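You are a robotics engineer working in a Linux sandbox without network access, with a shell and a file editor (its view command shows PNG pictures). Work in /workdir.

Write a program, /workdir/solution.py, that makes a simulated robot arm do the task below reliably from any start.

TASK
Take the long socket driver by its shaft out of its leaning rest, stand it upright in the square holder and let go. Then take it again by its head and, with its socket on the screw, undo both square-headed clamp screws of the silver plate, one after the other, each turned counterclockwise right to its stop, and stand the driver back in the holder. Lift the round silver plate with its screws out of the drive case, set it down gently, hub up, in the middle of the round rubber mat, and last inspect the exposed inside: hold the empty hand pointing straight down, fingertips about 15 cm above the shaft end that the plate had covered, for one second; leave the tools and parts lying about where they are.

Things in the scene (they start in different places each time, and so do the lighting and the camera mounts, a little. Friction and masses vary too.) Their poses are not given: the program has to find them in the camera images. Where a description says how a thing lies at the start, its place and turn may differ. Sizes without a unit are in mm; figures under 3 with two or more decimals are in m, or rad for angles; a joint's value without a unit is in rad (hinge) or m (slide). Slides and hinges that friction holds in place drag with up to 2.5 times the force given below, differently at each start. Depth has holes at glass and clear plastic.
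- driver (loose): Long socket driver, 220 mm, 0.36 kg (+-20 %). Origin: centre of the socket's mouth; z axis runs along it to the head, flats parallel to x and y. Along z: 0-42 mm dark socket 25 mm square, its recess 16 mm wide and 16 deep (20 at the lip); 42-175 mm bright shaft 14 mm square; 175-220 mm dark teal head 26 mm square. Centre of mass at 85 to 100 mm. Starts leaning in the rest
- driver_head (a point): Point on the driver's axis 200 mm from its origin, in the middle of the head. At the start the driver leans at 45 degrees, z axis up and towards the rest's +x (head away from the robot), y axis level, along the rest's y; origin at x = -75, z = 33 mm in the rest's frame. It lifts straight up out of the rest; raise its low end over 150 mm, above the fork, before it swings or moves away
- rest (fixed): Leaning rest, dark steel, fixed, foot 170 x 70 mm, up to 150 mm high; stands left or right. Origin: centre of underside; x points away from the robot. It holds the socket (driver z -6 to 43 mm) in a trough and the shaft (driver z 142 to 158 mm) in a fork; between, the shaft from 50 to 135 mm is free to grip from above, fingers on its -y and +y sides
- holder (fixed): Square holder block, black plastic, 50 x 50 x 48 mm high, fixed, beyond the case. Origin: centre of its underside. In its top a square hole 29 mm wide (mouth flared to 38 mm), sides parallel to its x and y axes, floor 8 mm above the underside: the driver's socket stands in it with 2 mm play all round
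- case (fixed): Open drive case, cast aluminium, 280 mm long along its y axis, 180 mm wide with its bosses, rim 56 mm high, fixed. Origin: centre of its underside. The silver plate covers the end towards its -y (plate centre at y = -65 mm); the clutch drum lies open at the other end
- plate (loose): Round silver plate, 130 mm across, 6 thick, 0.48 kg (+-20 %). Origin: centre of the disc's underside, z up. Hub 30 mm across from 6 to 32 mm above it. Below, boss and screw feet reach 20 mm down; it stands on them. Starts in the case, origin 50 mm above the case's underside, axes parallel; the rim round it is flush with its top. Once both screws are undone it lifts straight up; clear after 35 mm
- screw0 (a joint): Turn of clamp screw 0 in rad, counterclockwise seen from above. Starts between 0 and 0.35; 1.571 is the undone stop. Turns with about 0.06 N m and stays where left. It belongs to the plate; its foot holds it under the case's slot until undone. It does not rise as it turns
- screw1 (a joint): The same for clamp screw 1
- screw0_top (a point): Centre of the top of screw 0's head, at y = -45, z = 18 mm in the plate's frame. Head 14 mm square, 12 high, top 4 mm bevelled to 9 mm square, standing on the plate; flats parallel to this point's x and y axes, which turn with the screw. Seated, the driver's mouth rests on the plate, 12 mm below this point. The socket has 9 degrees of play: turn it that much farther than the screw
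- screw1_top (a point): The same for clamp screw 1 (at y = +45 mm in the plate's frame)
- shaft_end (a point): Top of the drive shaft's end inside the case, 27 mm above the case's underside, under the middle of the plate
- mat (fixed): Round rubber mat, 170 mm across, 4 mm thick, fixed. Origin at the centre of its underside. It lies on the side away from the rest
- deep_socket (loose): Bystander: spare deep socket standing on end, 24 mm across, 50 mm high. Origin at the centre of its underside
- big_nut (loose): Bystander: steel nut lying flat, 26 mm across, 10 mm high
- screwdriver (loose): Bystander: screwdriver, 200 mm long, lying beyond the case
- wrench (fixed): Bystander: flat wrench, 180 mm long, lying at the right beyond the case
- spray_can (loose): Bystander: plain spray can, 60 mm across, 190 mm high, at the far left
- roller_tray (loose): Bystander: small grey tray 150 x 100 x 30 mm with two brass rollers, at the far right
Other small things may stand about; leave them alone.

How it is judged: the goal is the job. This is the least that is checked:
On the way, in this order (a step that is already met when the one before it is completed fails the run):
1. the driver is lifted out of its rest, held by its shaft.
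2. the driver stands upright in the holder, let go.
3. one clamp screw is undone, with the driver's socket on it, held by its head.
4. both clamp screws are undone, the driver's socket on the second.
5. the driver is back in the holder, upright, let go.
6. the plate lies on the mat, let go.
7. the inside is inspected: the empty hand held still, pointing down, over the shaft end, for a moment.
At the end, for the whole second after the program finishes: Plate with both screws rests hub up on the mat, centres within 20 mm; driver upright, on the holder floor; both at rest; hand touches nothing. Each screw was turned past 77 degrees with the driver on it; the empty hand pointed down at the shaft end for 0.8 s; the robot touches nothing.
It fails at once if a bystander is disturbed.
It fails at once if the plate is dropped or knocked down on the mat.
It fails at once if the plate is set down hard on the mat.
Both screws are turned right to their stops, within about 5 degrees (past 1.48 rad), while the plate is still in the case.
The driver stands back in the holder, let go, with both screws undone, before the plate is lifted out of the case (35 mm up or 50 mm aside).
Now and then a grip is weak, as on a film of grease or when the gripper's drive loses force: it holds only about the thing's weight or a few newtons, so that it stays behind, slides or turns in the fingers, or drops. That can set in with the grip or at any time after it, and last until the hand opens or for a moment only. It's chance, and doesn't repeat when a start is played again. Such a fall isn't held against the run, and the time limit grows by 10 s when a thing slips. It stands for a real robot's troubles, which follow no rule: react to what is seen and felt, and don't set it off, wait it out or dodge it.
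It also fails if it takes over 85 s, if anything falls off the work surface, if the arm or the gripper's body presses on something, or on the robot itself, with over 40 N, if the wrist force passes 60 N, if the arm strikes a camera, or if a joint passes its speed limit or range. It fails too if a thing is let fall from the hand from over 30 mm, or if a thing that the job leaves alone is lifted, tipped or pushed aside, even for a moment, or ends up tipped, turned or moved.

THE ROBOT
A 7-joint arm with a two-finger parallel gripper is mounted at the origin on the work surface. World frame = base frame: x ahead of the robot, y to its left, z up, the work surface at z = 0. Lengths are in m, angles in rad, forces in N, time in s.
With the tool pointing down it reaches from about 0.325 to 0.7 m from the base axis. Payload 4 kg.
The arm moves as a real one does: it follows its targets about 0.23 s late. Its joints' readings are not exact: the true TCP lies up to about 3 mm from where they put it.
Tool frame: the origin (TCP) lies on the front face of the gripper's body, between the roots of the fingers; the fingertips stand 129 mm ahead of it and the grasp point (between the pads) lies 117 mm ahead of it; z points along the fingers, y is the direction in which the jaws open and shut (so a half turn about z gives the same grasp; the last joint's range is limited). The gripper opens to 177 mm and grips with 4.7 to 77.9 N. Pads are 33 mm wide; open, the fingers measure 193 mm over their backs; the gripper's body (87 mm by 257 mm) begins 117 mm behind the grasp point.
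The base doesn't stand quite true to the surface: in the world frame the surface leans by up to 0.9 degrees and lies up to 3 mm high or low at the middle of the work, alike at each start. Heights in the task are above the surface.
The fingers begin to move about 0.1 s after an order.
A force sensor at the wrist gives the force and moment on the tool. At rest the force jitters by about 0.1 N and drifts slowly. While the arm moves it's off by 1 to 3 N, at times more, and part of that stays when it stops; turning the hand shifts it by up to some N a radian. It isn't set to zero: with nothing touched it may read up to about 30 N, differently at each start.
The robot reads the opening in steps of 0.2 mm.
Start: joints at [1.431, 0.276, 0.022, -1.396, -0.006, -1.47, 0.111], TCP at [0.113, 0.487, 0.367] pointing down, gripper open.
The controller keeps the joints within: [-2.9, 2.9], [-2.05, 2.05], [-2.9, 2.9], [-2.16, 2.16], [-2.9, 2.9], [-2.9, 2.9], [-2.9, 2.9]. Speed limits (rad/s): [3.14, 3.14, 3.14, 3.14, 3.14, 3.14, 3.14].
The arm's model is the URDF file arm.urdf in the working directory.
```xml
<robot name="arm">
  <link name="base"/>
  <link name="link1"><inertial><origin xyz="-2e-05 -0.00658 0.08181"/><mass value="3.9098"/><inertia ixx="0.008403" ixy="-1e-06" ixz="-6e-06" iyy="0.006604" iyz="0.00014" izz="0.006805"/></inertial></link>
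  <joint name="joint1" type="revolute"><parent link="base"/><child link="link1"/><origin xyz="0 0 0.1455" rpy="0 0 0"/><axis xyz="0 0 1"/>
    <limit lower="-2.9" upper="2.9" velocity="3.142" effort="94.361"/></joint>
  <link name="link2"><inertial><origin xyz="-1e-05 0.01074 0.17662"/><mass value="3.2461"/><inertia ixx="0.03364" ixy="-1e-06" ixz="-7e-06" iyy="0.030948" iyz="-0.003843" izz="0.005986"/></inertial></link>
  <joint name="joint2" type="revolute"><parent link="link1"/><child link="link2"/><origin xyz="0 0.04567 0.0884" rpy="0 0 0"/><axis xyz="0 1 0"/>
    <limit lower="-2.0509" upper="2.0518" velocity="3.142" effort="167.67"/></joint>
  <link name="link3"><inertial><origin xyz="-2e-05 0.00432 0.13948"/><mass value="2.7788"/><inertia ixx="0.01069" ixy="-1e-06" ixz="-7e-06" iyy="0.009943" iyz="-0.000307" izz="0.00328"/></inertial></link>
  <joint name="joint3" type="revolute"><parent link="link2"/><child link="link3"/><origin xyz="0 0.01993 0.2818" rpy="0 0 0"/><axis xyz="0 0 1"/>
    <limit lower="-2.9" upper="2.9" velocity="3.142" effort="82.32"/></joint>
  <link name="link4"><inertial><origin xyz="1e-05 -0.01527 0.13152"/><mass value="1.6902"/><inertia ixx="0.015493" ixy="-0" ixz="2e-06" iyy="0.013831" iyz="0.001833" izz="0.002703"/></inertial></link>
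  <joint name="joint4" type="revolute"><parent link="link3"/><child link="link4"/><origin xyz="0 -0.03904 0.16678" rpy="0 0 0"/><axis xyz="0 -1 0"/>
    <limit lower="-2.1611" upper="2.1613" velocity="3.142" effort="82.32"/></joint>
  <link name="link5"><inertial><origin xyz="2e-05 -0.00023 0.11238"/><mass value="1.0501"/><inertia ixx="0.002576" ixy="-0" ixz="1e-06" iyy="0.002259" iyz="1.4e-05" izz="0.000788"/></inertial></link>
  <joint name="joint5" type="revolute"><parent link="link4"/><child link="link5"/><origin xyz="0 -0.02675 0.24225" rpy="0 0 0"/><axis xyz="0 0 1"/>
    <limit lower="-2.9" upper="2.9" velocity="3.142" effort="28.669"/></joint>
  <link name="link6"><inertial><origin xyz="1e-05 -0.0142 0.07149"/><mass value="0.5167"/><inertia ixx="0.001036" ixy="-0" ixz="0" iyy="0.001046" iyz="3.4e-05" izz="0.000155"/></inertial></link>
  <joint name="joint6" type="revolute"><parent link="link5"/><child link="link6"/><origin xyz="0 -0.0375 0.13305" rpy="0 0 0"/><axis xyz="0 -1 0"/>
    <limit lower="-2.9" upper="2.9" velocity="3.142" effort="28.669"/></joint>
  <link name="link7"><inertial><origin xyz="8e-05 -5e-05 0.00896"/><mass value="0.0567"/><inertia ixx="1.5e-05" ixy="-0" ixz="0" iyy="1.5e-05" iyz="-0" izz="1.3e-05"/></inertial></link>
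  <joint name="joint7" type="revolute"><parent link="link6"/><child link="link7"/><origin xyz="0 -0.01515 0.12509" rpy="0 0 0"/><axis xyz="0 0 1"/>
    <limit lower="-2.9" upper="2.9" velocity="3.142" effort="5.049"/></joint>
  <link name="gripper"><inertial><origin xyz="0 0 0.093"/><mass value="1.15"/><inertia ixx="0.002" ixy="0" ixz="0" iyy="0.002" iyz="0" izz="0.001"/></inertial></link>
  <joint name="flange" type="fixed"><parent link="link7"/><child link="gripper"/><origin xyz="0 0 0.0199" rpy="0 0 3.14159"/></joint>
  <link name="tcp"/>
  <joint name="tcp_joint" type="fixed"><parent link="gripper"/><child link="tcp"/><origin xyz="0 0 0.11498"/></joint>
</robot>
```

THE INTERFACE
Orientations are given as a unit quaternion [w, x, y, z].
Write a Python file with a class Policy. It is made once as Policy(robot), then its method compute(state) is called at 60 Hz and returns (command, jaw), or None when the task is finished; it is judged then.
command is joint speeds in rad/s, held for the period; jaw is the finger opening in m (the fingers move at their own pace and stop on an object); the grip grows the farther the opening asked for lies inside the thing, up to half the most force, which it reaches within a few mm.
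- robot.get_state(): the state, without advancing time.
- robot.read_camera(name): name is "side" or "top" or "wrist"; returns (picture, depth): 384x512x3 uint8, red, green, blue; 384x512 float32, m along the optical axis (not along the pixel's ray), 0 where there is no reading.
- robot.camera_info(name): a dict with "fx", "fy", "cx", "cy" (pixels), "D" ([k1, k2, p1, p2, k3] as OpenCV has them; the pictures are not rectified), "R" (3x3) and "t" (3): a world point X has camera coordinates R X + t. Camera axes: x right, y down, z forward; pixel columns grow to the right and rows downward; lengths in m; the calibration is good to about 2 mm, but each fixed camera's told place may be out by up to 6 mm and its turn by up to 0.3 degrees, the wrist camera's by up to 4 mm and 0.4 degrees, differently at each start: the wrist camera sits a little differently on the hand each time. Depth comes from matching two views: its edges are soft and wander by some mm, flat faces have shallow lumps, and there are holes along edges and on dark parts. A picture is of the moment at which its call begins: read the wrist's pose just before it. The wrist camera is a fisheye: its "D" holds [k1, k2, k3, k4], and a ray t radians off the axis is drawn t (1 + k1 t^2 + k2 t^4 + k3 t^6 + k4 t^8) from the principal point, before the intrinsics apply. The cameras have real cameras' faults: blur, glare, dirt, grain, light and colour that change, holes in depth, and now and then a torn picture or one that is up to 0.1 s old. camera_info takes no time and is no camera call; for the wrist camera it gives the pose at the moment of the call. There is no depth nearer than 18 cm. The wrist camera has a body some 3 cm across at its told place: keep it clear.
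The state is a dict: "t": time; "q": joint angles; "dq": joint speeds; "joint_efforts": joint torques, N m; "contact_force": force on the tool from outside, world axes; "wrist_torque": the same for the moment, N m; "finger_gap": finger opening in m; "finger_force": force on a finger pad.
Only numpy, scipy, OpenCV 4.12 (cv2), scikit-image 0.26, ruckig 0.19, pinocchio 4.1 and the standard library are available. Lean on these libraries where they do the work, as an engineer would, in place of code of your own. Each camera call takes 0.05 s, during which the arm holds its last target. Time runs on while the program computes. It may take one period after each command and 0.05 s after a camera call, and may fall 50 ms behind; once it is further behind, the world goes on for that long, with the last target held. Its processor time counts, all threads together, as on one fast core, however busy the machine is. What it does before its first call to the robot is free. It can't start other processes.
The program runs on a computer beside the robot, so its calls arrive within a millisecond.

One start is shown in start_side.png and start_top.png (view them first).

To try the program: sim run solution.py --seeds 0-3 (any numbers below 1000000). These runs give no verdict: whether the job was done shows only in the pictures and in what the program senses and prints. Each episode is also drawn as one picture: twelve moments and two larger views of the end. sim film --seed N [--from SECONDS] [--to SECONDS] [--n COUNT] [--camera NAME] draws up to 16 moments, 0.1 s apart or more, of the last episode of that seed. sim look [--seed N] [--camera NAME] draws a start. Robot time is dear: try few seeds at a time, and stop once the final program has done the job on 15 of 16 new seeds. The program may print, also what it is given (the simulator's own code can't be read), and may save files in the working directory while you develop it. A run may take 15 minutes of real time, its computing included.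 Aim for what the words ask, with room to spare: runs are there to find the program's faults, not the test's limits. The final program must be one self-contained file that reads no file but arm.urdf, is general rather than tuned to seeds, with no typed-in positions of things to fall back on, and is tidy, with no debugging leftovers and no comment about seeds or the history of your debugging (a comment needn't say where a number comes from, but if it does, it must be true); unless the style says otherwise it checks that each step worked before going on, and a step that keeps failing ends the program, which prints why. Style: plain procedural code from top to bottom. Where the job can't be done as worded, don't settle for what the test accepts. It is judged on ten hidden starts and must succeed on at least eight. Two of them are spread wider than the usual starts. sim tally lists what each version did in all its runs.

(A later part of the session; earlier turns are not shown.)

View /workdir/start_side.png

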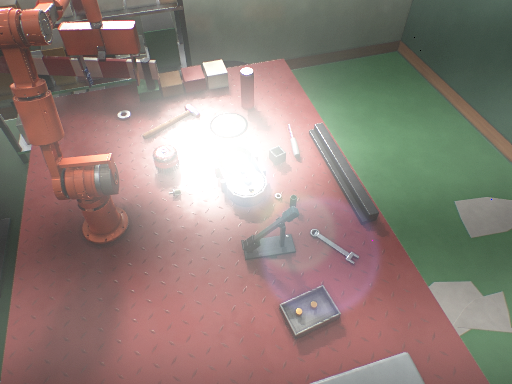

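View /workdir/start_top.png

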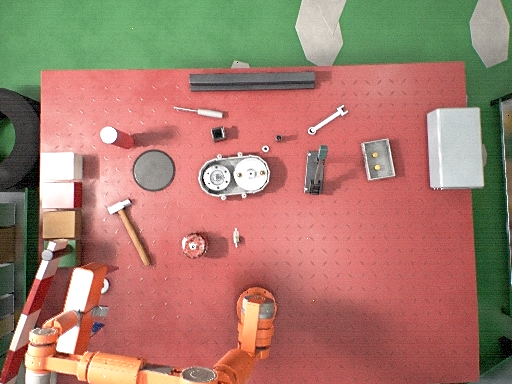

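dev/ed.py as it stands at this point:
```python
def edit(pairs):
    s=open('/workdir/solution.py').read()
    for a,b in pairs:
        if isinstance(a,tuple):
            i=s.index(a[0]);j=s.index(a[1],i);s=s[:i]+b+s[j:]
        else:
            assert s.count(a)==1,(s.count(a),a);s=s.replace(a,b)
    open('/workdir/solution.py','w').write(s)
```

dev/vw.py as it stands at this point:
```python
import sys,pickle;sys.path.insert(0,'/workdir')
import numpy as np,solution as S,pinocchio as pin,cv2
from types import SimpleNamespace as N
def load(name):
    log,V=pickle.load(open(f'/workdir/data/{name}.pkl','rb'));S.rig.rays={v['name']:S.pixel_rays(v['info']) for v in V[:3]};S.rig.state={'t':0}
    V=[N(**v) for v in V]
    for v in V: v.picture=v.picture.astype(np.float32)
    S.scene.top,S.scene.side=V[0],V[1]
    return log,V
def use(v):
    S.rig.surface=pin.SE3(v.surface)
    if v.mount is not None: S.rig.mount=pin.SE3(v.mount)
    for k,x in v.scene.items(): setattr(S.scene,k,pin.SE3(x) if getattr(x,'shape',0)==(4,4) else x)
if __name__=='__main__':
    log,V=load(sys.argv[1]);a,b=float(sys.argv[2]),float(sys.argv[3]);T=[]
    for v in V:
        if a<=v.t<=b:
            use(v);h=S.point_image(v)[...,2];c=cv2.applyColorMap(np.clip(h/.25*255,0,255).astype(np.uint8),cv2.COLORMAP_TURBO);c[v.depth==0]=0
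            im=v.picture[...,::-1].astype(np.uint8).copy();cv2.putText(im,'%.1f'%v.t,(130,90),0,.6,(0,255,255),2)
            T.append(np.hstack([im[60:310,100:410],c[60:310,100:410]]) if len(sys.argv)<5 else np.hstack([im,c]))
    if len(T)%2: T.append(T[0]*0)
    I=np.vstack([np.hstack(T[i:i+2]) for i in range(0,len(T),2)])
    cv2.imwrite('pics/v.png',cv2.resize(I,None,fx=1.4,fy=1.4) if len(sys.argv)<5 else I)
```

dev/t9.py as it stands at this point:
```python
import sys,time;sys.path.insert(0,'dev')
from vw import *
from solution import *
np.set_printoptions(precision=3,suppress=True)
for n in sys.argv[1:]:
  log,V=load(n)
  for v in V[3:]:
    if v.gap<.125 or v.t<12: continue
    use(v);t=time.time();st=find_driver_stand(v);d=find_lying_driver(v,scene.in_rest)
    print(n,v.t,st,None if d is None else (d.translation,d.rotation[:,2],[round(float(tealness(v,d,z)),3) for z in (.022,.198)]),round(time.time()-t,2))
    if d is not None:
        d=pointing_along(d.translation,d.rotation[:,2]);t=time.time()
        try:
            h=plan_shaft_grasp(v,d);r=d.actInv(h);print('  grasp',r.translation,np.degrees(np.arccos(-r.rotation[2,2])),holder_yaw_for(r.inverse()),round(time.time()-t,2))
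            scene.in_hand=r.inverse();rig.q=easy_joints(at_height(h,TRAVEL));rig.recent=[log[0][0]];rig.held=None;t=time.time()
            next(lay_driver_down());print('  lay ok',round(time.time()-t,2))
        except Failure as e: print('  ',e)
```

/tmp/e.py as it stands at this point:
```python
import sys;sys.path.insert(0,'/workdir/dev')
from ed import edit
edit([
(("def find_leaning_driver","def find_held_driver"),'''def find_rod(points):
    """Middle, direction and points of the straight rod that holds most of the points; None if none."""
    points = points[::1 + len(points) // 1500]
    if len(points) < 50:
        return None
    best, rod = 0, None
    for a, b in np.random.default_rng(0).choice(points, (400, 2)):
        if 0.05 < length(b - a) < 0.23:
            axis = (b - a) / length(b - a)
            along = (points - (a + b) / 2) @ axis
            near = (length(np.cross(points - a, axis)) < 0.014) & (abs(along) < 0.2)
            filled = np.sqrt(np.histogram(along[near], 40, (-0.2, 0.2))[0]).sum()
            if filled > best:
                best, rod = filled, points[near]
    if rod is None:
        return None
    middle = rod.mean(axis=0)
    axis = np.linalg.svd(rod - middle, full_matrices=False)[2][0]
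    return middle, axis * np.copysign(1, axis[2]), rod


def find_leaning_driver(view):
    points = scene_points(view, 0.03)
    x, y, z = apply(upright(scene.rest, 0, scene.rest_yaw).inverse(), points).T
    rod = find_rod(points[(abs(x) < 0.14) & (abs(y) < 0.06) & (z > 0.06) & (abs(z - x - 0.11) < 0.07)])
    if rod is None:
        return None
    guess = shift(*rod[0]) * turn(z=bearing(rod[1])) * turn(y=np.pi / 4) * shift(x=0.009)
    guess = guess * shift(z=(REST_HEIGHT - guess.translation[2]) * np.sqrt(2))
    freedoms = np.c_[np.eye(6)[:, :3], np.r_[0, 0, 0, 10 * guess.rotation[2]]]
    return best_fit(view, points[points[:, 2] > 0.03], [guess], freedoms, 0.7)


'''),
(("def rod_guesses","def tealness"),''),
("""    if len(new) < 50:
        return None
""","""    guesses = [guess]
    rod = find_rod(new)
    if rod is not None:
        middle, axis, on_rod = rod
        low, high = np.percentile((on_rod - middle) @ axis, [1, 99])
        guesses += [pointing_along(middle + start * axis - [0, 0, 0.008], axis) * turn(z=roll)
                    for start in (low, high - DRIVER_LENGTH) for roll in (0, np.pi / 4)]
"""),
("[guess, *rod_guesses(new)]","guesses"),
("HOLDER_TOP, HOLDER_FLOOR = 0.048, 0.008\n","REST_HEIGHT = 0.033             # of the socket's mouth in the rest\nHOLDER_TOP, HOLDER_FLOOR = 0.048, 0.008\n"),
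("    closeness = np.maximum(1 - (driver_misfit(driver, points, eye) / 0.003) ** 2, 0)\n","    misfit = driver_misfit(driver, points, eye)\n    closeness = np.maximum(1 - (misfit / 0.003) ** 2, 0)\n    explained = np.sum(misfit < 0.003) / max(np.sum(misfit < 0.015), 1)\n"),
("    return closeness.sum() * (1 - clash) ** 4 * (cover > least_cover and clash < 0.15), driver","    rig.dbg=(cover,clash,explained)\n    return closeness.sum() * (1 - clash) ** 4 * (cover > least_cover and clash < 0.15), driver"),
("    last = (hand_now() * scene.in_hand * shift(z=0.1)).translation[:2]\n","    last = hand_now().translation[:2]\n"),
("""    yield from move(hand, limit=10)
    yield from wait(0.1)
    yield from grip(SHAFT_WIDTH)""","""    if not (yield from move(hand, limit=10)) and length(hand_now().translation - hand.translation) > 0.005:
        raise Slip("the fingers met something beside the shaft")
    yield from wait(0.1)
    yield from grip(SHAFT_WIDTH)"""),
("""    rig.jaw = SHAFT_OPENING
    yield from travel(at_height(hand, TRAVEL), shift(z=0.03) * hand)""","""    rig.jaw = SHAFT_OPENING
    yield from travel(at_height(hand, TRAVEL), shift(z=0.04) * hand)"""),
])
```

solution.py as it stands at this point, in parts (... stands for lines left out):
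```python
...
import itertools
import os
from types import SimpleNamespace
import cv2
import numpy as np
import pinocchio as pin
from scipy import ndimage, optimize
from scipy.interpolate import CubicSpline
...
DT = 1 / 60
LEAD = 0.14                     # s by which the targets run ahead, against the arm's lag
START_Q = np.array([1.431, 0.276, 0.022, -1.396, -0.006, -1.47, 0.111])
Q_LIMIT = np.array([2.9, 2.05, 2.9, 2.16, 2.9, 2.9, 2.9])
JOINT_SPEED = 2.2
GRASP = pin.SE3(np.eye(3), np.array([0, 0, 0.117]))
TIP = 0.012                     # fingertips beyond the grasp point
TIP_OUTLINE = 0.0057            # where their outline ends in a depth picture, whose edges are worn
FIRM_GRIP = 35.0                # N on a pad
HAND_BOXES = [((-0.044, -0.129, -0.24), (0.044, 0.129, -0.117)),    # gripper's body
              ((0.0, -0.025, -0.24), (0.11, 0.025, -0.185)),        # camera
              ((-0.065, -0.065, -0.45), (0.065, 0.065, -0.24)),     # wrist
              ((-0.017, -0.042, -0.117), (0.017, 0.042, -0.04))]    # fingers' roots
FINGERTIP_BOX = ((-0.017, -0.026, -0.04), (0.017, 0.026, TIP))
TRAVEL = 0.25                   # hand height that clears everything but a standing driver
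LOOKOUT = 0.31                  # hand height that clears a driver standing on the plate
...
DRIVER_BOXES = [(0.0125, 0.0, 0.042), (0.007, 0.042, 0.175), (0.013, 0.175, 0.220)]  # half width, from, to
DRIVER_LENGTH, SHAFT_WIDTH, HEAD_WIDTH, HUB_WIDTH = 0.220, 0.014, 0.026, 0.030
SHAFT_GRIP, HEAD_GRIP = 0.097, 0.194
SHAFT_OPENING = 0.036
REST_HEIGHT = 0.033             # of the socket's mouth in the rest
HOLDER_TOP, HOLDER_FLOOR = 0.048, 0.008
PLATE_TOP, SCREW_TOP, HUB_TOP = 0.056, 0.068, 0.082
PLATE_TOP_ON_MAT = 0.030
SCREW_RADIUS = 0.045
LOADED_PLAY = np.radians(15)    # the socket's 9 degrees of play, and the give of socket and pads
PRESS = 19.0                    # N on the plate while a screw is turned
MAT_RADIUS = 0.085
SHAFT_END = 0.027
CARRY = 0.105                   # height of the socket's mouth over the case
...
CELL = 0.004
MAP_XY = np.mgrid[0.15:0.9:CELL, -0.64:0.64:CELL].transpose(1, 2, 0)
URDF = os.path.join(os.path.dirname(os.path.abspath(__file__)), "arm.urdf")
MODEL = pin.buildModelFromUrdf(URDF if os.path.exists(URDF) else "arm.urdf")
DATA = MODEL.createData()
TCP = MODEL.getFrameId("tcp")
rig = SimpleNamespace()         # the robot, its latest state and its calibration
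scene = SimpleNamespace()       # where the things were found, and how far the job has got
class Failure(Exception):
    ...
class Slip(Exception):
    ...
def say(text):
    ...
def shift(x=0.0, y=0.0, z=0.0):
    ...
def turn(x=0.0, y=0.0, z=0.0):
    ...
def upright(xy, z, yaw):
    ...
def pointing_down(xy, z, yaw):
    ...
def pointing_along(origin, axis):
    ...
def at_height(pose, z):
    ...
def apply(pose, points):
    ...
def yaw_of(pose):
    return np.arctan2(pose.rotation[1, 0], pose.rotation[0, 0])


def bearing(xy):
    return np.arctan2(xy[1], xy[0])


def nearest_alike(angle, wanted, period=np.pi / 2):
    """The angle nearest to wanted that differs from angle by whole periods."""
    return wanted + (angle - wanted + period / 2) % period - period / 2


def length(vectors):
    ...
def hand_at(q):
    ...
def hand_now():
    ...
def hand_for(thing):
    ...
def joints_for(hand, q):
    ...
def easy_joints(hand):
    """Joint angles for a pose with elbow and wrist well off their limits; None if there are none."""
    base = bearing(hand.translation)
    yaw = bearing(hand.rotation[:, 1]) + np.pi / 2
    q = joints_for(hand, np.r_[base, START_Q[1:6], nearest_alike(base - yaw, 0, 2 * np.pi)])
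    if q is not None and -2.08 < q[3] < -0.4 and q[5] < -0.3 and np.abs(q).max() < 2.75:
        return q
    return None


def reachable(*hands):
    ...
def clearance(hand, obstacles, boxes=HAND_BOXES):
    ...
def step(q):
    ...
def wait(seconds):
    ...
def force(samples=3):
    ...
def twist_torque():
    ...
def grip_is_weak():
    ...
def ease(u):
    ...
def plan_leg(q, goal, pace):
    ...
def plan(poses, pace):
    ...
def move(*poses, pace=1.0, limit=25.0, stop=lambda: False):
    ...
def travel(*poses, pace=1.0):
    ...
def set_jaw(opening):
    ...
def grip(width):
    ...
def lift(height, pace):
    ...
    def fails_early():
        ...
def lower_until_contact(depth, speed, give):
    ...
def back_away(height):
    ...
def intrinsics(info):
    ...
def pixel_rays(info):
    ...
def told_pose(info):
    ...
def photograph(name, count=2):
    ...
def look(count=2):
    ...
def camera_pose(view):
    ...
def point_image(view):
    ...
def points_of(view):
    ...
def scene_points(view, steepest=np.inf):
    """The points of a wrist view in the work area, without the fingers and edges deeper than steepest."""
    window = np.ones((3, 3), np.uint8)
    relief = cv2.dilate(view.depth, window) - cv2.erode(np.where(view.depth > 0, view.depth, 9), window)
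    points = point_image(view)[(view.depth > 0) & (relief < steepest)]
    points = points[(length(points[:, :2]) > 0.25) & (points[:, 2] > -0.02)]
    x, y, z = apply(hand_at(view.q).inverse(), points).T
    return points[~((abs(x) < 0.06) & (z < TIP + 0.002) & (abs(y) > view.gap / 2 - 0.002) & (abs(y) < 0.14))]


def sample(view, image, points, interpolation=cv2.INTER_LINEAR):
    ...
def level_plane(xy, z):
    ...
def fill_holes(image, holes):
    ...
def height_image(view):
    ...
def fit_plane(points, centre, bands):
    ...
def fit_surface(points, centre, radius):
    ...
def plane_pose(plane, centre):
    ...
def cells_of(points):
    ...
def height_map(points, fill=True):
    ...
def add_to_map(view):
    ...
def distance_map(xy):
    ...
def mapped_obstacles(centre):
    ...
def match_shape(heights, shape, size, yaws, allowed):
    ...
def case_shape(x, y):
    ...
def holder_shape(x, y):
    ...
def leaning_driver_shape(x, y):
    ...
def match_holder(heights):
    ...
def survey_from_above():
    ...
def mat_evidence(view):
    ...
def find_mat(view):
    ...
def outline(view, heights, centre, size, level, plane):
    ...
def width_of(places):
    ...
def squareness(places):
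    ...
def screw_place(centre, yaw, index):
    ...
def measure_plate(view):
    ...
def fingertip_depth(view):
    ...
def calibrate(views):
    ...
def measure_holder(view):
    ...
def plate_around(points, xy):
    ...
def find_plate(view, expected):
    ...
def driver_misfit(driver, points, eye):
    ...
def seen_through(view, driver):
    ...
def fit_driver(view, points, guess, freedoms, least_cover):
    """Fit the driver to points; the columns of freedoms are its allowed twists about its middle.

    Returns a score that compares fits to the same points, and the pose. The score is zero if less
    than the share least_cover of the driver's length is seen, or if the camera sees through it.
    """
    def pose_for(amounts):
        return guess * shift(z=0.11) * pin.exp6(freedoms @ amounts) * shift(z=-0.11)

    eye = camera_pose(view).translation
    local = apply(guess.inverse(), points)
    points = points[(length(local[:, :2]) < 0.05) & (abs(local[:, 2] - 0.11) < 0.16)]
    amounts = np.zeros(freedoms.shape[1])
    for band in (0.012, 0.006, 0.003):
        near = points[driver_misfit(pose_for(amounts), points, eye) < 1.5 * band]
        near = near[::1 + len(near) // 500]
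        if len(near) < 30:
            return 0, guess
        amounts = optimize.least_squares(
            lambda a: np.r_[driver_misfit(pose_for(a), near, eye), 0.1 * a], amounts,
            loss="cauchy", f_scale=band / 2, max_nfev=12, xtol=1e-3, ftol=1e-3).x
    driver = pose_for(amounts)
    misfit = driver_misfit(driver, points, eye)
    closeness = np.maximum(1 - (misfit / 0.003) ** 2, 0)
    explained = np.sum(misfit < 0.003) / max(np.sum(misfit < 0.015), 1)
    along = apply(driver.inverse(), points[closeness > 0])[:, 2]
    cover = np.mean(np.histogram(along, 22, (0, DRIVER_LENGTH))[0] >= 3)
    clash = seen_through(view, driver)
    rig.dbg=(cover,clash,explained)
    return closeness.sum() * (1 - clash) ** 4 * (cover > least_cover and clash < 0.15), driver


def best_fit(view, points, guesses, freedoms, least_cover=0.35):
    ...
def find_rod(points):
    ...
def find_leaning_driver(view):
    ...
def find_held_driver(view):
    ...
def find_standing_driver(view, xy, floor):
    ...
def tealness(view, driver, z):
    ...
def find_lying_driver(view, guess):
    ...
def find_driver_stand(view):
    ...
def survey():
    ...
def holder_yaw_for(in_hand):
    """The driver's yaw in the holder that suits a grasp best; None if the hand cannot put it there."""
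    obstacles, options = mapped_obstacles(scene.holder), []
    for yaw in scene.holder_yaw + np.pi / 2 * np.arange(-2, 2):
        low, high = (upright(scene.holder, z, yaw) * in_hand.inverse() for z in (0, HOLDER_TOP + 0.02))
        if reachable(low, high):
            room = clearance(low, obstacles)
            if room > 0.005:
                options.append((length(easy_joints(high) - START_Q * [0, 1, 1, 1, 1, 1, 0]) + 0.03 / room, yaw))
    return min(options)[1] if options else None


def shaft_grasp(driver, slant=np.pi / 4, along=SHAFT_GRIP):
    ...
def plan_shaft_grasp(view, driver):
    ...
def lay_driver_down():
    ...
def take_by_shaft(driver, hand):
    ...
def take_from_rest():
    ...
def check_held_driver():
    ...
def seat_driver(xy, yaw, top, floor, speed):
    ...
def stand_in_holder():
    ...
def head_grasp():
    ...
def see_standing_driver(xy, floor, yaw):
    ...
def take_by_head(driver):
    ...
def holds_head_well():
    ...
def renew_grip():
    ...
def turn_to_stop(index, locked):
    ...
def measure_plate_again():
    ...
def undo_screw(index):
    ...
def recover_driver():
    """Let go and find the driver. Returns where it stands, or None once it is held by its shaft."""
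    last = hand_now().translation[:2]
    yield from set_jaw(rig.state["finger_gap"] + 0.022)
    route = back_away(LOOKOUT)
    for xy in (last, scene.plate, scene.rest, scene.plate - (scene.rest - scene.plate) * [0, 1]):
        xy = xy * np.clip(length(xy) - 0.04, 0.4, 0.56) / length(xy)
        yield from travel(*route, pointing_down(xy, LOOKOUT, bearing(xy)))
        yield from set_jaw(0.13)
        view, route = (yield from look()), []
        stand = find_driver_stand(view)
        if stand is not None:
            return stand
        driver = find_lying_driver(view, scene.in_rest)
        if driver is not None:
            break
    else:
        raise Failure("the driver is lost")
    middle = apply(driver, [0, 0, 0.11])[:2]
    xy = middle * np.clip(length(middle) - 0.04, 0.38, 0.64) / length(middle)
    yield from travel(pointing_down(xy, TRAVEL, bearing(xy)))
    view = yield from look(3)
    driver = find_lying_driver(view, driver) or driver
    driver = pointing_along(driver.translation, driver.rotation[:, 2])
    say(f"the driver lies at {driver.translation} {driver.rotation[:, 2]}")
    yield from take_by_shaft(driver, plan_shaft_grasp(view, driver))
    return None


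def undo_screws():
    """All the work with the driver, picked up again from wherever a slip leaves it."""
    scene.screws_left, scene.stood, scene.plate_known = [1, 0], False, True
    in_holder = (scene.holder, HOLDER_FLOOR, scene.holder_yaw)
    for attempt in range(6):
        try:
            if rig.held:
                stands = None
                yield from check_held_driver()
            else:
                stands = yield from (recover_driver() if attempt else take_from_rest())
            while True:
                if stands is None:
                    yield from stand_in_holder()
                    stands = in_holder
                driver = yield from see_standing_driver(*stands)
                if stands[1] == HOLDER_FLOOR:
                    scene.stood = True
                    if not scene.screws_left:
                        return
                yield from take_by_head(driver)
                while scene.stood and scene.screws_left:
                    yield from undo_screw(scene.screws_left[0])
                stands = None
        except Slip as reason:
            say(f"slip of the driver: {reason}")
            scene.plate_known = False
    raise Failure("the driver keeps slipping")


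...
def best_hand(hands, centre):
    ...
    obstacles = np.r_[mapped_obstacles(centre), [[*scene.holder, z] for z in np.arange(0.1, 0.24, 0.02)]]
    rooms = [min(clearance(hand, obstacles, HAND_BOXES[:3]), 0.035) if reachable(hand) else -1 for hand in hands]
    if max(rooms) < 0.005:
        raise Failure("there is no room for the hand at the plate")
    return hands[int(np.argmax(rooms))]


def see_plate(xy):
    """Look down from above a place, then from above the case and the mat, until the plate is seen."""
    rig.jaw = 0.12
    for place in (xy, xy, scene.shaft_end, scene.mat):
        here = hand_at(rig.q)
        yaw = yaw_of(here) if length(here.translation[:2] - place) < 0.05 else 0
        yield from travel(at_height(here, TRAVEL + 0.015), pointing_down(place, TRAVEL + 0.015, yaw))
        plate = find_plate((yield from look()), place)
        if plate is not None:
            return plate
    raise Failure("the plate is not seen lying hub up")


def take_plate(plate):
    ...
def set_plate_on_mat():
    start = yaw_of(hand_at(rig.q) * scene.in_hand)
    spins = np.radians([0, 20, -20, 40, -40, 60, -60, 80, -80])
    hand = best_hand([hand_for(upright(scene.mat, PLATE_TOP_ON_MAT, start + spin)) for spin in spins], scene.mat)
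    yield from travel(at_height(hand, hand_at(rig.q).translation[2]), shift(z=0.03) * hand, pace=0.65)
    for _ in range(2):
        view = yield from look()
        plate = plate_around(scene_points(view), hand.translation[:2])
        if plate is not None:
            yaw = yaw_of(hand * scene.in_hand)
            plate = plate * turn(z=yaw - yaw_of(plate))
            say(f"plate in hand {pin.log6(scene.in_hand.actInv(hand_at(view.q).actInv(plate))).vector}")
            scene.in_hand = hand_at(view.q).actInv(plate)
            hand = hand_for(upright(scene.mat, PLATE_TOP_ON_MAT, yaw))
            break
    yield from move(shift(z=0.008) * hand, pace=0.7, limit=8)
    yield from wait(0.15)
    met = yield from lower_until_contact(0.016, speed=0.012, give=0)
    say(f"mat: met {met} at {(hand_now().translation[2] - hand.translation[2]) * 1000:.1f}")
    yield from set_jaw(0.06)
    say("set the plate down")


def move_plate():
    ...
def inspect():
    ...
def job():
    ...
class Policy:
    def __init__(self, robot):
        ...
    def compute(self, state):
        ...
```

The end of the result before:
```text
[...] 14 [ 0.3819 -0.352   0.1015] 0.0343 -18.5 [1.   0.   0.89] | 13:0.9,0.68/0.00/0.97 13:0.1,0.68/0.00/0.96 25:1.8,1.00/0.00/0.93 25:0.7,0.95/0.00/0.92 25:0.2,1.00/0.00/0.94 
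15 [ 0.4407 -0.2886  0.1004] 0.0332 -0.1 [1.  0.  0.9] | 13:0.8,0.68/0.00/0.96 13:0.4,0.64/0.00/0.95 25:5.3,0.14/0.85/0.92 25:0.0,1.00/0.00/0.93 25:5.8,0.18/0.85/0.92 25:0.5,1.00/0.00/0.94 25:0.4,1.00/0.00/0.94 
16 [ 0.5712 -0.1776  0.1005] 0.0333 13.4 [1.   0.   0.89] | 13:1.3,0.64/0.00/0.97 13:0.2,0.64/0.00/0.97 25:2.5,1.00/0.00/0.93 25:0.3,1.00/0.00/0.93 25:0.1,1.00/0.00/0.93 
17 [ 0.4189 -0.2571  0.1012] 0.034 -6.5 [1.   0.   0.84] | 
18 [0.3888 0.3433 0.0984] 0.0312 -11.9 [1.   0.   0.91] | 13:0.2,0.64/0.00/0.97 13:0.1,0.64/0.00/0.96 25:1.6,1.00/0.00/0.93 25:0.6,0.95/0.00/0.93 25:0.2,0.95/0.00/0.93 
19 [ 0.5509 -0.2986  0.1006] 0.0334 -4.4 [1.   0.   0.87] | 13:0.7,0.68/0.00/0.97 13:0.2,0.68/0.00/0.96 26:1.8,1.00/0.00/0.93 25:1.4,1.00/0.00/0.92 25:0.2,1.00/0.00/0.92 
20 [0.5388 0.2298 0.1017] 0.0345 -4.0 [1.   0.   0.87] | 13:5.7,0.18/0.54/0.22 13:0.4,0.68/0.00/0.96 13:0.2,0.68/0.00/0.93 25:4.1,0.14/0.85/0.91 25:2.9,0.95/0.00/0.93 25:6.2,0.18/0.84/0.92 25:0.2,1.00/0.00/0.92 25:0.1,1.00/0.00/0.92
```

```bash
cd /workdir; cat > /tmp/e.py <<'E'
import sys;sys.path.insert(0,'/workdir/dev')
from ed import edit
edit([
("    rig.dbg=(cover,clash,explained)\n",""),
("(cover > least_cover and clash < 0.15)","(cover > least_cover and clash < 0.08 and explained > 0.5)"),
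("is seen, or if the camera sees through it.","is seen, if the camera sees through it,\n    or if it leaves most of the points around it unexplained."),
])
E
python /tmp/e.py; cat > dev/t11.py <<'E'
import sys,time;sys.path.insert(0,'dev')
from vw import *
from solution import *
np.set_printoptions(precision=3,suppress=True)
log,V=load('L11');v=V[-1];use(v)
driver=find_lying_driver(v,scene.in_rest);driver=pointing_along(driver.translation, driver.rotation[:, 2])
points = scene_points(v, 0.025)
local = apply(driver.inverse(), points)
off_axis = length(local - np.clip(local, 0, [0, 0, DRIVER_LENGTH]))
obstacles = points[(points[:, 2] > 0.007) & (off_axis > 0.021) & (off_axis < 0.4)]
for slant in (45,72,88):
  for along in (.064,.097,.132,.152):
   for rise in (0,.006,.012):
    hand=shift(z=rise)*shaft_grasp(driver,np.radians(slant),along)
    print(slant,along,rise,hand.translation,reachable(hand),reachable(at_height(hand,TRAVEL)),np.array([clearance(hand,obstacles,[b]) for b in HAND_BOXES+[FINGERTIP_BOX]]),holder_yaw_for(hand.actInv(driver)))
for n in (13,14,16,18,19):
    log,V=load(f'L{n}');v=[v for v in V[7:] if .024<v.gap<.027][0];use(v);d=scene.in_hand.actInv(find_held_driver(v));print(d.translation*1000,np.degrees(pin.log3(d.rotation)))
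E
python dev/t11.py
```

```text
45 0.064 0 [0.424 0.056 0.067] True True [0.    0.012 0.029 0.014 0.   ] 1.5910888434548258
45 0.064 0.006 [0.424 0.056 0.073] True True [0.    0.008 0.034 0.018 0.   ] 1.5910888434548258
45 0.064 0.012 [0.424 0.056 0.079] True True [0.    0.007 0.035 0.022 0.   ] 1.5910888434548258
45 0.097 0 [0.413 0.025 0.065] True True [0.    0.042 0.006 0.008 0.   ] 1.5910888434548258
45 0.097 0.006 [0.413 0.025 0.071] True True [0.    0.04  0.01  0.004 0.   ] 1.5910888434548258
45 0.097 0.012 [0.413 0.025 0.077] True True [0.    0.04  0.015 0.    0.   ] 1.5910888434548258
45 0.132 0 [ 0.401 -0.008  0.063] True True [0.005 0.076 0.    0.013 0.   ] 1.5910888434548258
45 0.132 0.006 [ 0.401 -0.008  0.069] True True [0.009 0.074 0.    0.008 0.   ] 1.5910888434548258
45 0.132 0.012 [ 0.401 -0.008  0.075] True True [0.006 0.07  0.    0.004 0.   ] 1.5910888434548258
45 0.152 0 [ 0.395 -0.027  0.062] True True [0.019 0.063 0.    0.027 0.   ] 1.5910888434548258
45 0.152 0.006 [ 0.395 -0.027  0.068] True True [0.023 0.059 0.    0.022 0.003] 1.5910888434548258
45 0.152 0.012 [ 0.395 -0.027  0.074] True True [0.021 0.055 0.    0.018 0.007] 1.5910888434548258
72 0.064 0 [0.424 0.056 0.067] True True [0.    0.    0.    0.018 0.   ] None
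72 0.064 0.006 [0.424 0.056 0.073] True True [0.    0.    0.    0.022 0.   ] None
72 0.064 0.012 [0.424 0.056 0.079] True True [0.    0.    0.004 0.02  0.   ] None
72 0.097 0 [0.413 0.025 0.065] True True [0.    0.    0.003 0.028 0.   ] 1.5910888434548258
72 0.097 0.006 [0.413 0.025 0.071] True True [0.    0.    0.009 0.033 0.   ] 1.5910888434548258
72 0.097 0.012 [0.413 0.025 0.077] True True [0.    0.004 0.015 0.034 0.   ] 1.5910888434548258
72 0.132 0 [ 0.401 -0.008  0.063] True True [0.    0.006 0.014 0.    0.   ] 1.5910888434548258
72 0.132 0.006 [ 0.401 -0.008  0.069] True True [0.   0.01 0.02 0.   0.  ] 1.5910888434548258
72 0.132 0.012 [ 0.401 -0.008  0.075] True True [0.    0.015 0.025 0.001 0.003] 1.5910888434548258
72 0.152 0 [ 0.395 -0.027  0.062] True True [0.    0.024 0.021 0.    0.   ] 1.5910888434548258
72 0.152 0.006 [ 0.395 -0.027  0.068] True True [0.    0.026 0.026 0.    0.003] 1.5910888434548258
72 0.152 0.012 [ 0.395 -0.027  0.074] True True [0.    0.029 0.032 0.    0.009] 1.5910888434548258
88 0.064 0 [0.424 0.056 0.067] True True [0.    0.006 0.015 0.004 0.   ] None
88 0.064 0.006 [0.424 0.056 0.073] True True [0.    0.012 0.019 0.004 0.   ] None
88 0.064 0.012 [0.424 0.056 0.079] True True [0.    0.018 0.024 0.004 0.   ] None
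88 0.097 0 [0.413 0.025 0.065] True True [0.    0.007 0.007 0.023 0.   ] None
88 0.097 0.006 [0.413 0.025 0.071] True True [0.    0.013 0.013 0.029 0.   ] None
88 0.097 0.012 [0.413 0.025 0.077] True True [0.    0.019 0.019 0.031 0.   ] None
88 0.132 0 [ 0.401 -0.008  0.063] True True [0.    0.008 0.009 0.028 0.   ] 1.5910888434548258
88 0.132 0.006 [ 0.401 -0.008  0.069] True True [0.    0.014 0.014 0.028 0.   ] 1.5910888434548258
88 0.132 0.012 [ 0.401 -0.008  0.075] True True [0.    0.02  0.02  0.027 0.002] 1.5910888434548258
88 0.152 0 [ 0.395 -0.027  0.062] True True [0.    0.009 0.009 0.008 0.   ] 1.5910888434548258
88 0.152 0.006 [ 0.395 -0.027  0.068] True True [0.    0.015 0.015 0.008 0.002] 1.5910888434548258
88 0.152 0.012 [ 0.395 -0.027  0.074] True True [0.    0.021 0.021 0.008 0.008] 1.5910888434548258
[-2.338  0.     0.231] [ 0.     0.328 -0.   ]
[-1.664 -0.     0.772] [0.    0.228 0.   ]
[-1.902  0.    -1.561] [-0.     0.266  0.   ]
[-1.166 -0.     1.153] [0.    0.202 0.   ]
[-1.769  0.     0.341] [ 0.   0.2 -0. ]
```

```bash
cd /workdir; cat > dev/t12.py <<'E'
import sys,time;sys.path.insert(0,'dev')
from vw import *
from solution import *
np.set_printoptions(precision=3,suppress=True)
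log,V=load('L11');v=V[-1];use(v)
p = scene_points(v, 0.025);p=p[(p[:,2]>.1)&(length(p[:,:2]-[.41,0])<.25)];print(len(p));print(np.c_[p,apply(hand_at(v.q).inverse(),p)][:30])
E
python dev/t12.py
```

```text
14
[[ 0.388 -0.061  0.223  0.008  0.07   0.026]
 [ 0.383  0.078  0.233  0.006 -0.068  0.017]
 [ 0.385 -0.059  0.231  0.004  0.068  0.019]
 [ 0.382 -0.058  0.233  0.002  0.068  0.016]
 [ 0.37  -0.06   0.227 -0.011  0.07   0.022]
 [ 0.37  -0.059  0.231 -0.01   0.069  0.018]
 [ 0.37  -0.059  0.234 -0.01   0.068  0.015]
 [ 0.367 -0.059  0.235 -0.013  0.068  0.014]
 [ 0.362 -0.06   0.231 -0.019  0.069  0.018]
 [ 0.358  0.077  0.232 -0.019 -0.068  0.018]
 [ 0.326  0.035  0.28  -0.053 -0.027 -0.03 ]
 [ 0.336  0.033  0.293 -0.043 -0.025 -0.043]
 [ 0.335 -0.018  0.291 -0.044  0.027 -0.041]
 [ 0.336 -0.019  0.293 -0.043  0.027 -0.043]]
```

```bash
cd /workdir; cat > /tmp/e.py <<'E'
import sys;sys.path.insert(0,'/workdir/dev')
from ed import edit
edit([
("    points = point_image(view)[(view.depth > 0) & (relief < steepest)]\n","""    keep = (view.depth > 0) & (relief < steepest)
    if np.isfinite(steepest):
        keep &= cv2.blur(keep.astype(np.float32), (3, 3)) > 0.6
    points = point_image(view)[keep]
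"""),
])
E
python /tmp/e.py; python dev/t12.py; python dev/t9.py L11 L7 L10 L9 L12 L5| grep -v "lay ok"; python - <<'E'
import sys;sys.path.insert(0,'/workdir/dev')
from vw import *
from solution import *
np.set_printoptions(precision=4,suppress=True)
for n in range(1,21):
    log,V=load(f'L{n}');v=[v for v in V if 8.5<v.t<10.5][0];use(v)
    d=find_leaning_driver(v);print(n,apply(d,[0,0,.095]),np.degrees(yaw_of(d)).round(1),end=' ')
    for v in V:
        if v.t>38 and .11<v.gap<.125: use(v);p=find_plate(v,hand_at(v.q).translation[:2]);print(p is not None,end=' ')
    print()
E
```

```text
5
[[ 0.383  0.078  0.233  0.006 -0.068  0.017]
 [ 0.382 -0.058  0.233  0.002  0.068  0.016]
 [ 0.37  -0.059  0.231 -0.01   0.069  0.018]
 [ 0.37  -0.059  0.234 -0.01   0.068  0.015]
 [ 0.367 -0.059  0.235 -0.013  0.068  0.014]]
L11 38.575 None (array([0.444, 0.115, 0.07 ]), array([-0.322, -0.945, -0.055]), [0.014, 0.102]) 0.21
  grasp [-0.012  0.     0.131] 58.00000000000001 1.5910888434548258 0.08
L11 39.7583 None (array([0.445, 0.116, 0.07 ]), array([-0.337, -0.94 , -0.051]), [0.017, 0.044]) 0.23
  grasp [-0.012  0.     0.114] 119.99999999999999 None 0.18
L7 28.9083 None (array([0.481, 0.061, 0.109]), array([-0.095, -0.886, -0.454]), [0.03, 0.142]) 0.22
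  grasp [-0.011  0.     0.092] 57.99999999999999 1.5722430035099078 0.08
L7 30.2833 None (array([0.482, 0.064, 0.112]), array([-0.095, -0.885, -0.456]), [0.079, 0.164]) 0.24
  grasp [-0.    -0.     0.115] 57.99999999999999 1.5722430035099078 0.09
L7 94.6417 None None 0.23
L10 39.9167 None (array([ 0.426, -0.025,  0.111]), array([-0.182, -0.871, -0.456]), [0.0, 0.095]) 0.22
  grasp [-0.011 -0.     0.092] 45.00000000000001 -1.340063160003895 0.04
L10 41.4083 None (array([ 0.427, -0.025,  0.112]), array([-0.181, -0.872, -0.455]), [0.019, 0.107]) 0.24
  grasp [-0.011 -0.     0.092] 45.0 -1.340063160003895 0.04
L9 15.9583 None (array([ 0.391, -0.225,  0.013]), array([ 0.79 , -0.613,  0.007]), [0.022, 0.071]) 0.26
  grasp [-0.005  0.     0.132] 72.00000000000001 1.7815886230124374 0.1
L9 17.05 None (array([ 0.39 , -0.228,  0.013]), array([ 0.799, -0.602,  0.005]), [0.007, 0.069]) 0.22
  grasp [-0.005 -0.     0.132] 72.00000000000001 1.7815886230124374 0.11
L9 71.2917 None None 0.19
L12 30.2833 None (array([0.646, 0.078, 0.012]), array([ 0.203, -0.979,  0.006]), [0.034, 0.144]) 0.24
  grasp [-0.01  0.    0.08] 58.00000000000001 -1.3164738995692482 0.05
L12 31.475 None (array([0.645, 0.08 , 0.013]), array([ 0.207, -0.978,  0.004]), [0.02, 0.138]) 0.2
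  grasp [-0.009  0.     0.08 ] 58.00000000000001 -1.3164738995692482 0.05
L12 37.3833 None (array([0.646, 0.079, 0.012]), array([ 0.201, -0.98 ,  0.005]), [0.025, 0.139]) 0.23
  grasp [-0.01  -0.     0.097] 57.99999999999999 -1.3164738995692482 0.04
L12 38.4917 None (array([0.645, 0.079, 0.012]), array([ 0.207, -0.978,  0.005]), [0.015, 0.15]) 0.2
  grasp [-0.009  0.     0.08 ] 57.99999999999999 -1.3164738995692482 0.05
L12 53.275 None (array([0.672, 0.19 , 0.011]), array([-0.839,  0.545,  0.005]), [0.044, 0.131]) 0.25
  grasp [-0.012 -0.     0.097] 44.99999999999998 -1.3164738995692482 0.03
L12 54.2833 None (array([0.672, 0.19 , 0.011]), array([-0.837,  0.547,  0.007]), [0.033, 0.123]) 0.21
  grasp [-0.012 -0.     0.132] 45.0 -1.3164738995692482 0.08
L5 16.9917 None (array([0.547, 0.347, 0.011]), array([0.917, 0.398, 0.003]), [-0.024, 0.007]) 0.22
   the driver lies where it cannot be grasped
L5 18.325 None (array([0.546, 0.346, 0.011]), array([0.918, 0.396, 0.002]), [-0.02, 0.039]) 0.24
   the driver lies where it cannot be grasped
1 [0.453  0.1836 0.0991] 2.2 True True False 
2 [0.4742 0.3698 0.0991] 5.5 True True True 
3 [ 0.5228 -0.3518  0.1017] 10.9 True True True 
4 [0.4507 0.225  0.0988] 11.5 True True False 
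5 [0.4389 0.3507 0.0985] -2.3 
6 [ 0.557  -0.1942  0.101 ] -17.4 True True False 
7 [ 0.3788 -0.3431  0.1014] 4.5 True True False 
8 [ 0.4629 -0.2257  0.101 ] -8.1 True True False 
9 [ 0.3679 -0.3553  0.1015] -16.9 True True True 
10 [ 0.4986 -0.2025  0.1005] 29.8 True True 
11 [0.3822 0.3927 0.0984] -3.7 
12 [ 0.4275 -0.3675  0.1015] -7.7 
13 [0.489  0.2849 0.0986] 2.1 True True False 
14 [ 0.3823 -0.3508  0.1015] -19.2 True True False 
15 [ 0.4411 -0.2889  0.101 ] 0.4 True True False 
16 [ 0.5709 -0.1766  0.1004] 13.3 True True True 
17 [ 0.4189 -0.2576  0.1012] -6.9 
18 [0.3888 0.3434 0.0984] -12.0 True True False 
19 [ 0.5508 -0.2992  0.1005] -4.1 True True False 
20 [0.5387 0.2296 0.1017] -4.1 True True True
```

```bash
cd /workdir; cat > /tmp/e.py <<'E'
import sys;sys.path.insert(0,'/workdir/dev')
from ed import edit
edit([
("""    keep = (view.depth > 0) & (relief < steepest)
    if np.isfinite(steepest):
        keep &= cv2.blur(keep.astype(np.float32), (3, 3)) > 0.6
""","""    keep, finger_end = (view.depth > 0) & (relief < steepest), TIP + 0.002
    if np.isfinite(steepest):
        keep, finger_end = keep & (cv2.blur(keep.astype(np.float32), (3, 3)) > 0.6), TIP + 0.018
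"""),
("(z < TIP + 0.002) & (abs(y) > view.gap","(z < finger_end) & (abs(y) > view.gap"),
("-2.08 < q[3] < -0.4","-2.11 < q[3] < -0.4"),
("def nearest_alike(",'''def drawn_in(xy, farthest):
    """A place on the same bearing from which the wrist camera overlooks xy, with the hand up high."""
    return xy * np.clip(length(xy) - 0.04, 0.4, farthest) / length(xy)


def nearest_alike('''),
("xy = xy * np.clip(length(xy) - 0.04, 0.4, 0.56) / length(xy)","xy = drawn_in(xy, 0.56)"),
("""    middle = apply(driver, [0, 0, 0.11])[:2]
    xy = middle * np.clip(length(middle) - 0.04, 0.38, 0.64) / length(middle)
""","""    xy = drawn_in(apply(driver, [0, 0, DRIVER_LENGTH / 2])[:2], 0.64)
"""),
(("def see_plate(xy):","        plate = find_plate((yield from look()), place)"),'''def see_plate(xy):
    """Look down on a place, then on the case and the mat, until the plate is seen."""
    route, yaw = back_away(TRAVEL), yaw_of(hand_at(rig.q))
    for place in (xy, xy, scene.shaft_end, scene.mat):
        poses = [pointing_down(drawn_in(place, 0.66), TRAVEL + 0.015, heading) for heading in (yaw, 0)]
        yield from travel(*route, poses[0] if route and reachable(poses[0]) else poses[1])
        route = []
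'''),
("""    met = yield from lower_until_contact(0.016, speed=0.012, give=0)
    say(f"mat: met {met} at {(hand_now().translation[2] - hand.translation[2]) * 1000:.1f}")
    yield from set_jaw(0.06)
""","""    if not (yield from lower_until_contact(0.025, speed=0.012, give=0)):
        raise Failure("the plate does not meet the mat")
    yield from set_jaw(0.07)
"""),
("    yield from move(shift(z=0.008) * hand, pace=0.7, limit=8)\n","    yield from move(shift(z=0.009) * hand, pace=0.7, limit=8)\n"),
("(recover_driver() if attempt else take_from_rest())","(recover_driver() if scene.in_rest else take_from_rest())"),
("    for attempt in range(6):","    for _ in range(6):"),
("scene.screws_left, scene.stood, scene.plate_known = [1, 0], False, True","scene.screws_left, scene.stood, scene.plate_known, scene.in_rest = [1, 0], False, True, None"),
("        if reachable(low, high):","        if reachable(low, high, at_height(high, TRAVEL)):"),
])
E
python /tmp/e.py; cat > dev/dry.py <<'E'
import sys,time,collections;sys.path.insert(0,'/workdir')
import numpy as np,solution as S,pinocchio as pin
from solution import *
from types import SimpleNamespace as N
np.set_printoptions(precision=3,suppress=True)
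def gen(x=None):
    return x
    yield
def trial(seed):
    r=np.random.default_rng(seed);U=r.uniform
    while 1:
        cy=U(-.5,.5);pl=np.array([U(.38,.58),U(-.18,.09)]);ho=np.array([pl[0]+U(.14,.22),pl[1]+U(.03,.2)]);sd=r.choice([-1,1])
        rest=np.array([U(.33,.62),sd*U(.17,.43)]);mat=np.array([U(.34,.64),-sd*U(.18,.42)]);can=np.array([U(.56,.64),U(.47,.56)])
        dr=pl+.13*np.array([-np.sin(cy),np.cos(cy)])
        if length(ho)<.76 and length(mat)<.74 and length(rest)<.71 and min(length(rest-pl),length(rest-dr))>.14 and length(rest-ho)>.16 and min(length(mat-pl),length(mat-dr))>.17 and length(mat-ho)>.15 and length(can-mat)>.15 and length(can-rest)>.15 and length(ho-dr)>.11: break
    ry=U(-.65,.65);hy=U(-.78,.78)
    P=S.Policy(None);log=[];S.say=lambda t:log.append(t)
    def sfa():
        scene.plate,scene.plate_yaw,scene.holder,scene.rest,scene.rest_yaw=pl,cy,ho,rest,ry
        H=np.zeros(MAP_XY.shape[:2],np.float32);H[(distance_map(pl)<.075)|(distance_map(dr)<.075)]=.056;H[distance_map(pl)<.015]=.082;H[distance_map(ho)<.03]=.048;H[distance_map(can)<.035]=.19
        for s in np.linspace(-.08,.085,30): H[distance_map(rest+s*np.array([np.cos(ry),np.sin(ry)]))<.018]=.115+s
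        scene.heights=H
    S.survey_from_above=sfa;S.photograph=lambda n,c=2:N(q=rig.q,info=dict(R=np.eye(3),t=np.zeros(3)))
    S.fingertip_depth=lambda v:0
    def cal(v): rig.mount=shift(.083,0,-.21);scene.screw_turns=U(0,.35,2);return True
    def mh(v): scene.holder_yaw=hy;return True
    S.calibrate=cal;S.measure_holder=mh;S.add_to_map=lambda v:None
    S.find_leaning_driver=lambda v:upright(rest,.1,ry)*turn(y=np.pi/4)*shift(z=-.095)
    S.find_held_driver=lambda v:scene.in_hand;S.find_standing_driver=lambda v,xy,f:upright(xy,f,hy)
    S.measure_plate=lambda v:(pl,cy,0);S.find_mat=lambda v:mat;S.scene_points=lambda *a:None;S.plate_around=lambda *a:None
    S.find_plate=lambda v,e:upright(mat,.03,0) if 'set the plate down' in log else upright(pl,.056,cy+np.pi/2)
    def luc(depth,speed,give):
        rig.free_force=np.array([0,0,-S.PRESS]);yield from travel(shift(z=-(depth-.007 if give else .009))*hand_at(rig.q),pace=.4);return True
    def grip(w): yield from wait(.5);rig.held=w
    S.lower_until_contact=luc;S.grip=grip
    q=START_Q.copy();t=0;vmax=0;minc=1
    while 1:
        out=P.compute(dict(t=t,q=q,dq=q*0,contact_force=np.zeros(3),joint_efforts=q*0,finger_gap=rig.held or .05,finger_force=39))
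        if out is None: break
        vmax=max(vmax,abs(rig.q-q).max()/DT);q=rig.q.copy();t+=DT
        if round(t/DT)%6==0 and hasattr(scene,'heights'):
            ob=[[*can,.19],[*can,.15],[*can,.1]];L=apply(hand_at(q).inverse(),ob)
            minc=min(minc,min(length(L-np.clip(L,a,b)).min() for a,b in HAND_BOXES+[FINGERTIP_BOX]))
    ok=log[-1].startswith('inspected')
    if not ok or minc<.035 or vmax>2.7: print(seed,log[-2:],'pl',pl,round(cy,2),'ho',ho,round(hy,2),'rest',rest,round(ry,2),'mat',mat,'can',can,'canclear',round(minc,3),round(vmax,2))
    return ok,t
R=np.array([trial(s) for s in range(int(sys.argv[1]),int(sys.argv[2]))]);print(R[:,0].mean(),R[R[:,0]>0,1].mean(),R[:,1].max())
E
time (for i in 0 1 2 3; do python dev/dry.py $((i*60)) $((i*60+60)) > /tmp/d$i 2>&1 & done; wait); cat /tmp/d[0-3]
```

```text
1.0 55.26749999999814 58.49999999999796
Traceback (most recent call last):
  File "/workdir/dev/dry.py", line 47, in <module>
    R=np.array([trial(s) for s in range(int(sys.argv[1]),int(sys.argv[2]))]);print(R[:,0].mean(),R[R[:,0]>0,1].mean(),R[:,1].max())
                ~~~~~^^^
  File "/workdir/dev/dry.py", line 38, in trial
    out=P.compute(dict(t=t,q=q,dq=q*0,contact_force=np.zeros(3),joint_efforts=q*0,finger_gap=rig.held or .05,finger_force=39))
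  File "/workdir/solution.py", line 1367, in compute
    q = next(self.steps, None)
  File "/workdir/solution.py", line 1349, in job
    yield from undo_screws()
  File "/workdir/solution.py", line 1221, in undo_screws
    stands = yield from (recover_driver() if scene.in_rest else take_from_rest())
             ^^^^^^^^^^^^^^^^^^^^^^^^^^^^^^^^^^^^^^^^^^^^^^^^^^^^^^^^^^^^^^^^^^^^
  File "/workdir/solution.py", line 1193, in recover_driver
    stand = find_driver_stand(view)
  File "/workdir/solution.py", line 842, in find_driver_stand
    points = points[(points[:, 2] > 0.212) & (points[:, 2] < 0.295) & (length(points[:, :2] - scene.plate) < 0.35)]
                     ~~~~~~^^^^^^
TypeError: 'NoneType' object is not subscriptable
Traceback (most recent call last):
  File "/workdir/dev/dry.py", line 47, in <module>
    R=np.array([trial(s) for s in range(int(sys.argv[1]),int(sys.argv[2]))]);print(R[:,0].mean(),R[R[:,0]>0,1].mean(),R[:,1].max())
                ~~~~~^^^
  File "/workdir/dev/dry.py", line 38, in trial
    out=P.compute(dict(t=t,q=q,dq=q*0,contact_force=np.zeros(3),joint_efforts=q*0,finger_gap=rig.held or .05,finger_force=39))
  File "/workdir/solution.py", line 1367, in compute
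    q = next(self.steps, None)
  File "/workdir/solution.py", line 1349, in job
    yield from undo_screws()
  File "/workdir/solution.py", line 1221, in undo_screws
    stands = yield from (recover_driver() if scene.in_rest else take_from_rest())
             ^^^^^^^^^^^^^^^^^^^^^^^^^^^^^^^^^^^^^^^^^^^^^^^^^^^^^^^^^^^^^^^^^^^^
  File "/workdir/solution.py", line 1193, in recover_driver
    stand = find_driver_stand(view)
  File "/workdir/solution.py", line 842, in find_driver_stand
    points = points[(points[:, 2] > 0.212) & (points[:, 2] < 0.295) & (length(points[:, :2] - scene.plate) < 0.35)]
                     ~~~~~~^^^^^^
TypeError: 'NoneType' object is not subscriptable
Traceback (most recent call last):
  File "/workdir/dev/dry.py", line 47, in <module>
    R=np.array([trial(s) for s in range(int(sys.argv[1]),int(sys.argv[2]))]);print(R[:,0].mean(),R[R[:,0]>0,1].mean(),R[:,1].max())
                ~~~~~^^^
  File "/workdir/dev/dry.py", line 38, in trial
    out=P.compute(dict(t=t,q=q,dq=q*0,contact_force=np.zeros(3),joint_efforts=q*0,finger_gap=rig.held or .05,finger_force=39))
  File "/workdir/solution.py", line 1367, in compute
    q = next(self.steps, None)
  File "/workdir/solution.py", line 1349, in job
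    yield from undo_screws()
  File "/workdir/solution.py", line 1221, in undo_screws
    stands = yield from (recover_driver() if scene.in_rest else take_from_rest())
             ^^^^^^^^^^^^^^^^^^^^^^^^^^^^^^^^^^^^^^^^^^^^^^^^^^^^^^^^^^^^^^^^^^^^
  File "/workdir/solution.py", line 1193, in recover_driver
    stand = find_driver_stand(view)
  File "/workdir/solution.py", line 842, in find_driver_stand
    points = points[(points[:, 2] > 0.212) & (points[:, 2] < 0.295) & (length(points[:, :2] - scene.plate) < 0.35)]
                     ~~~~~~^^^^^^
TypeError: 'NoneType' object is not subscriptable

real	0m17.540s
user	0m37.491s
sys	0m3.370s
```

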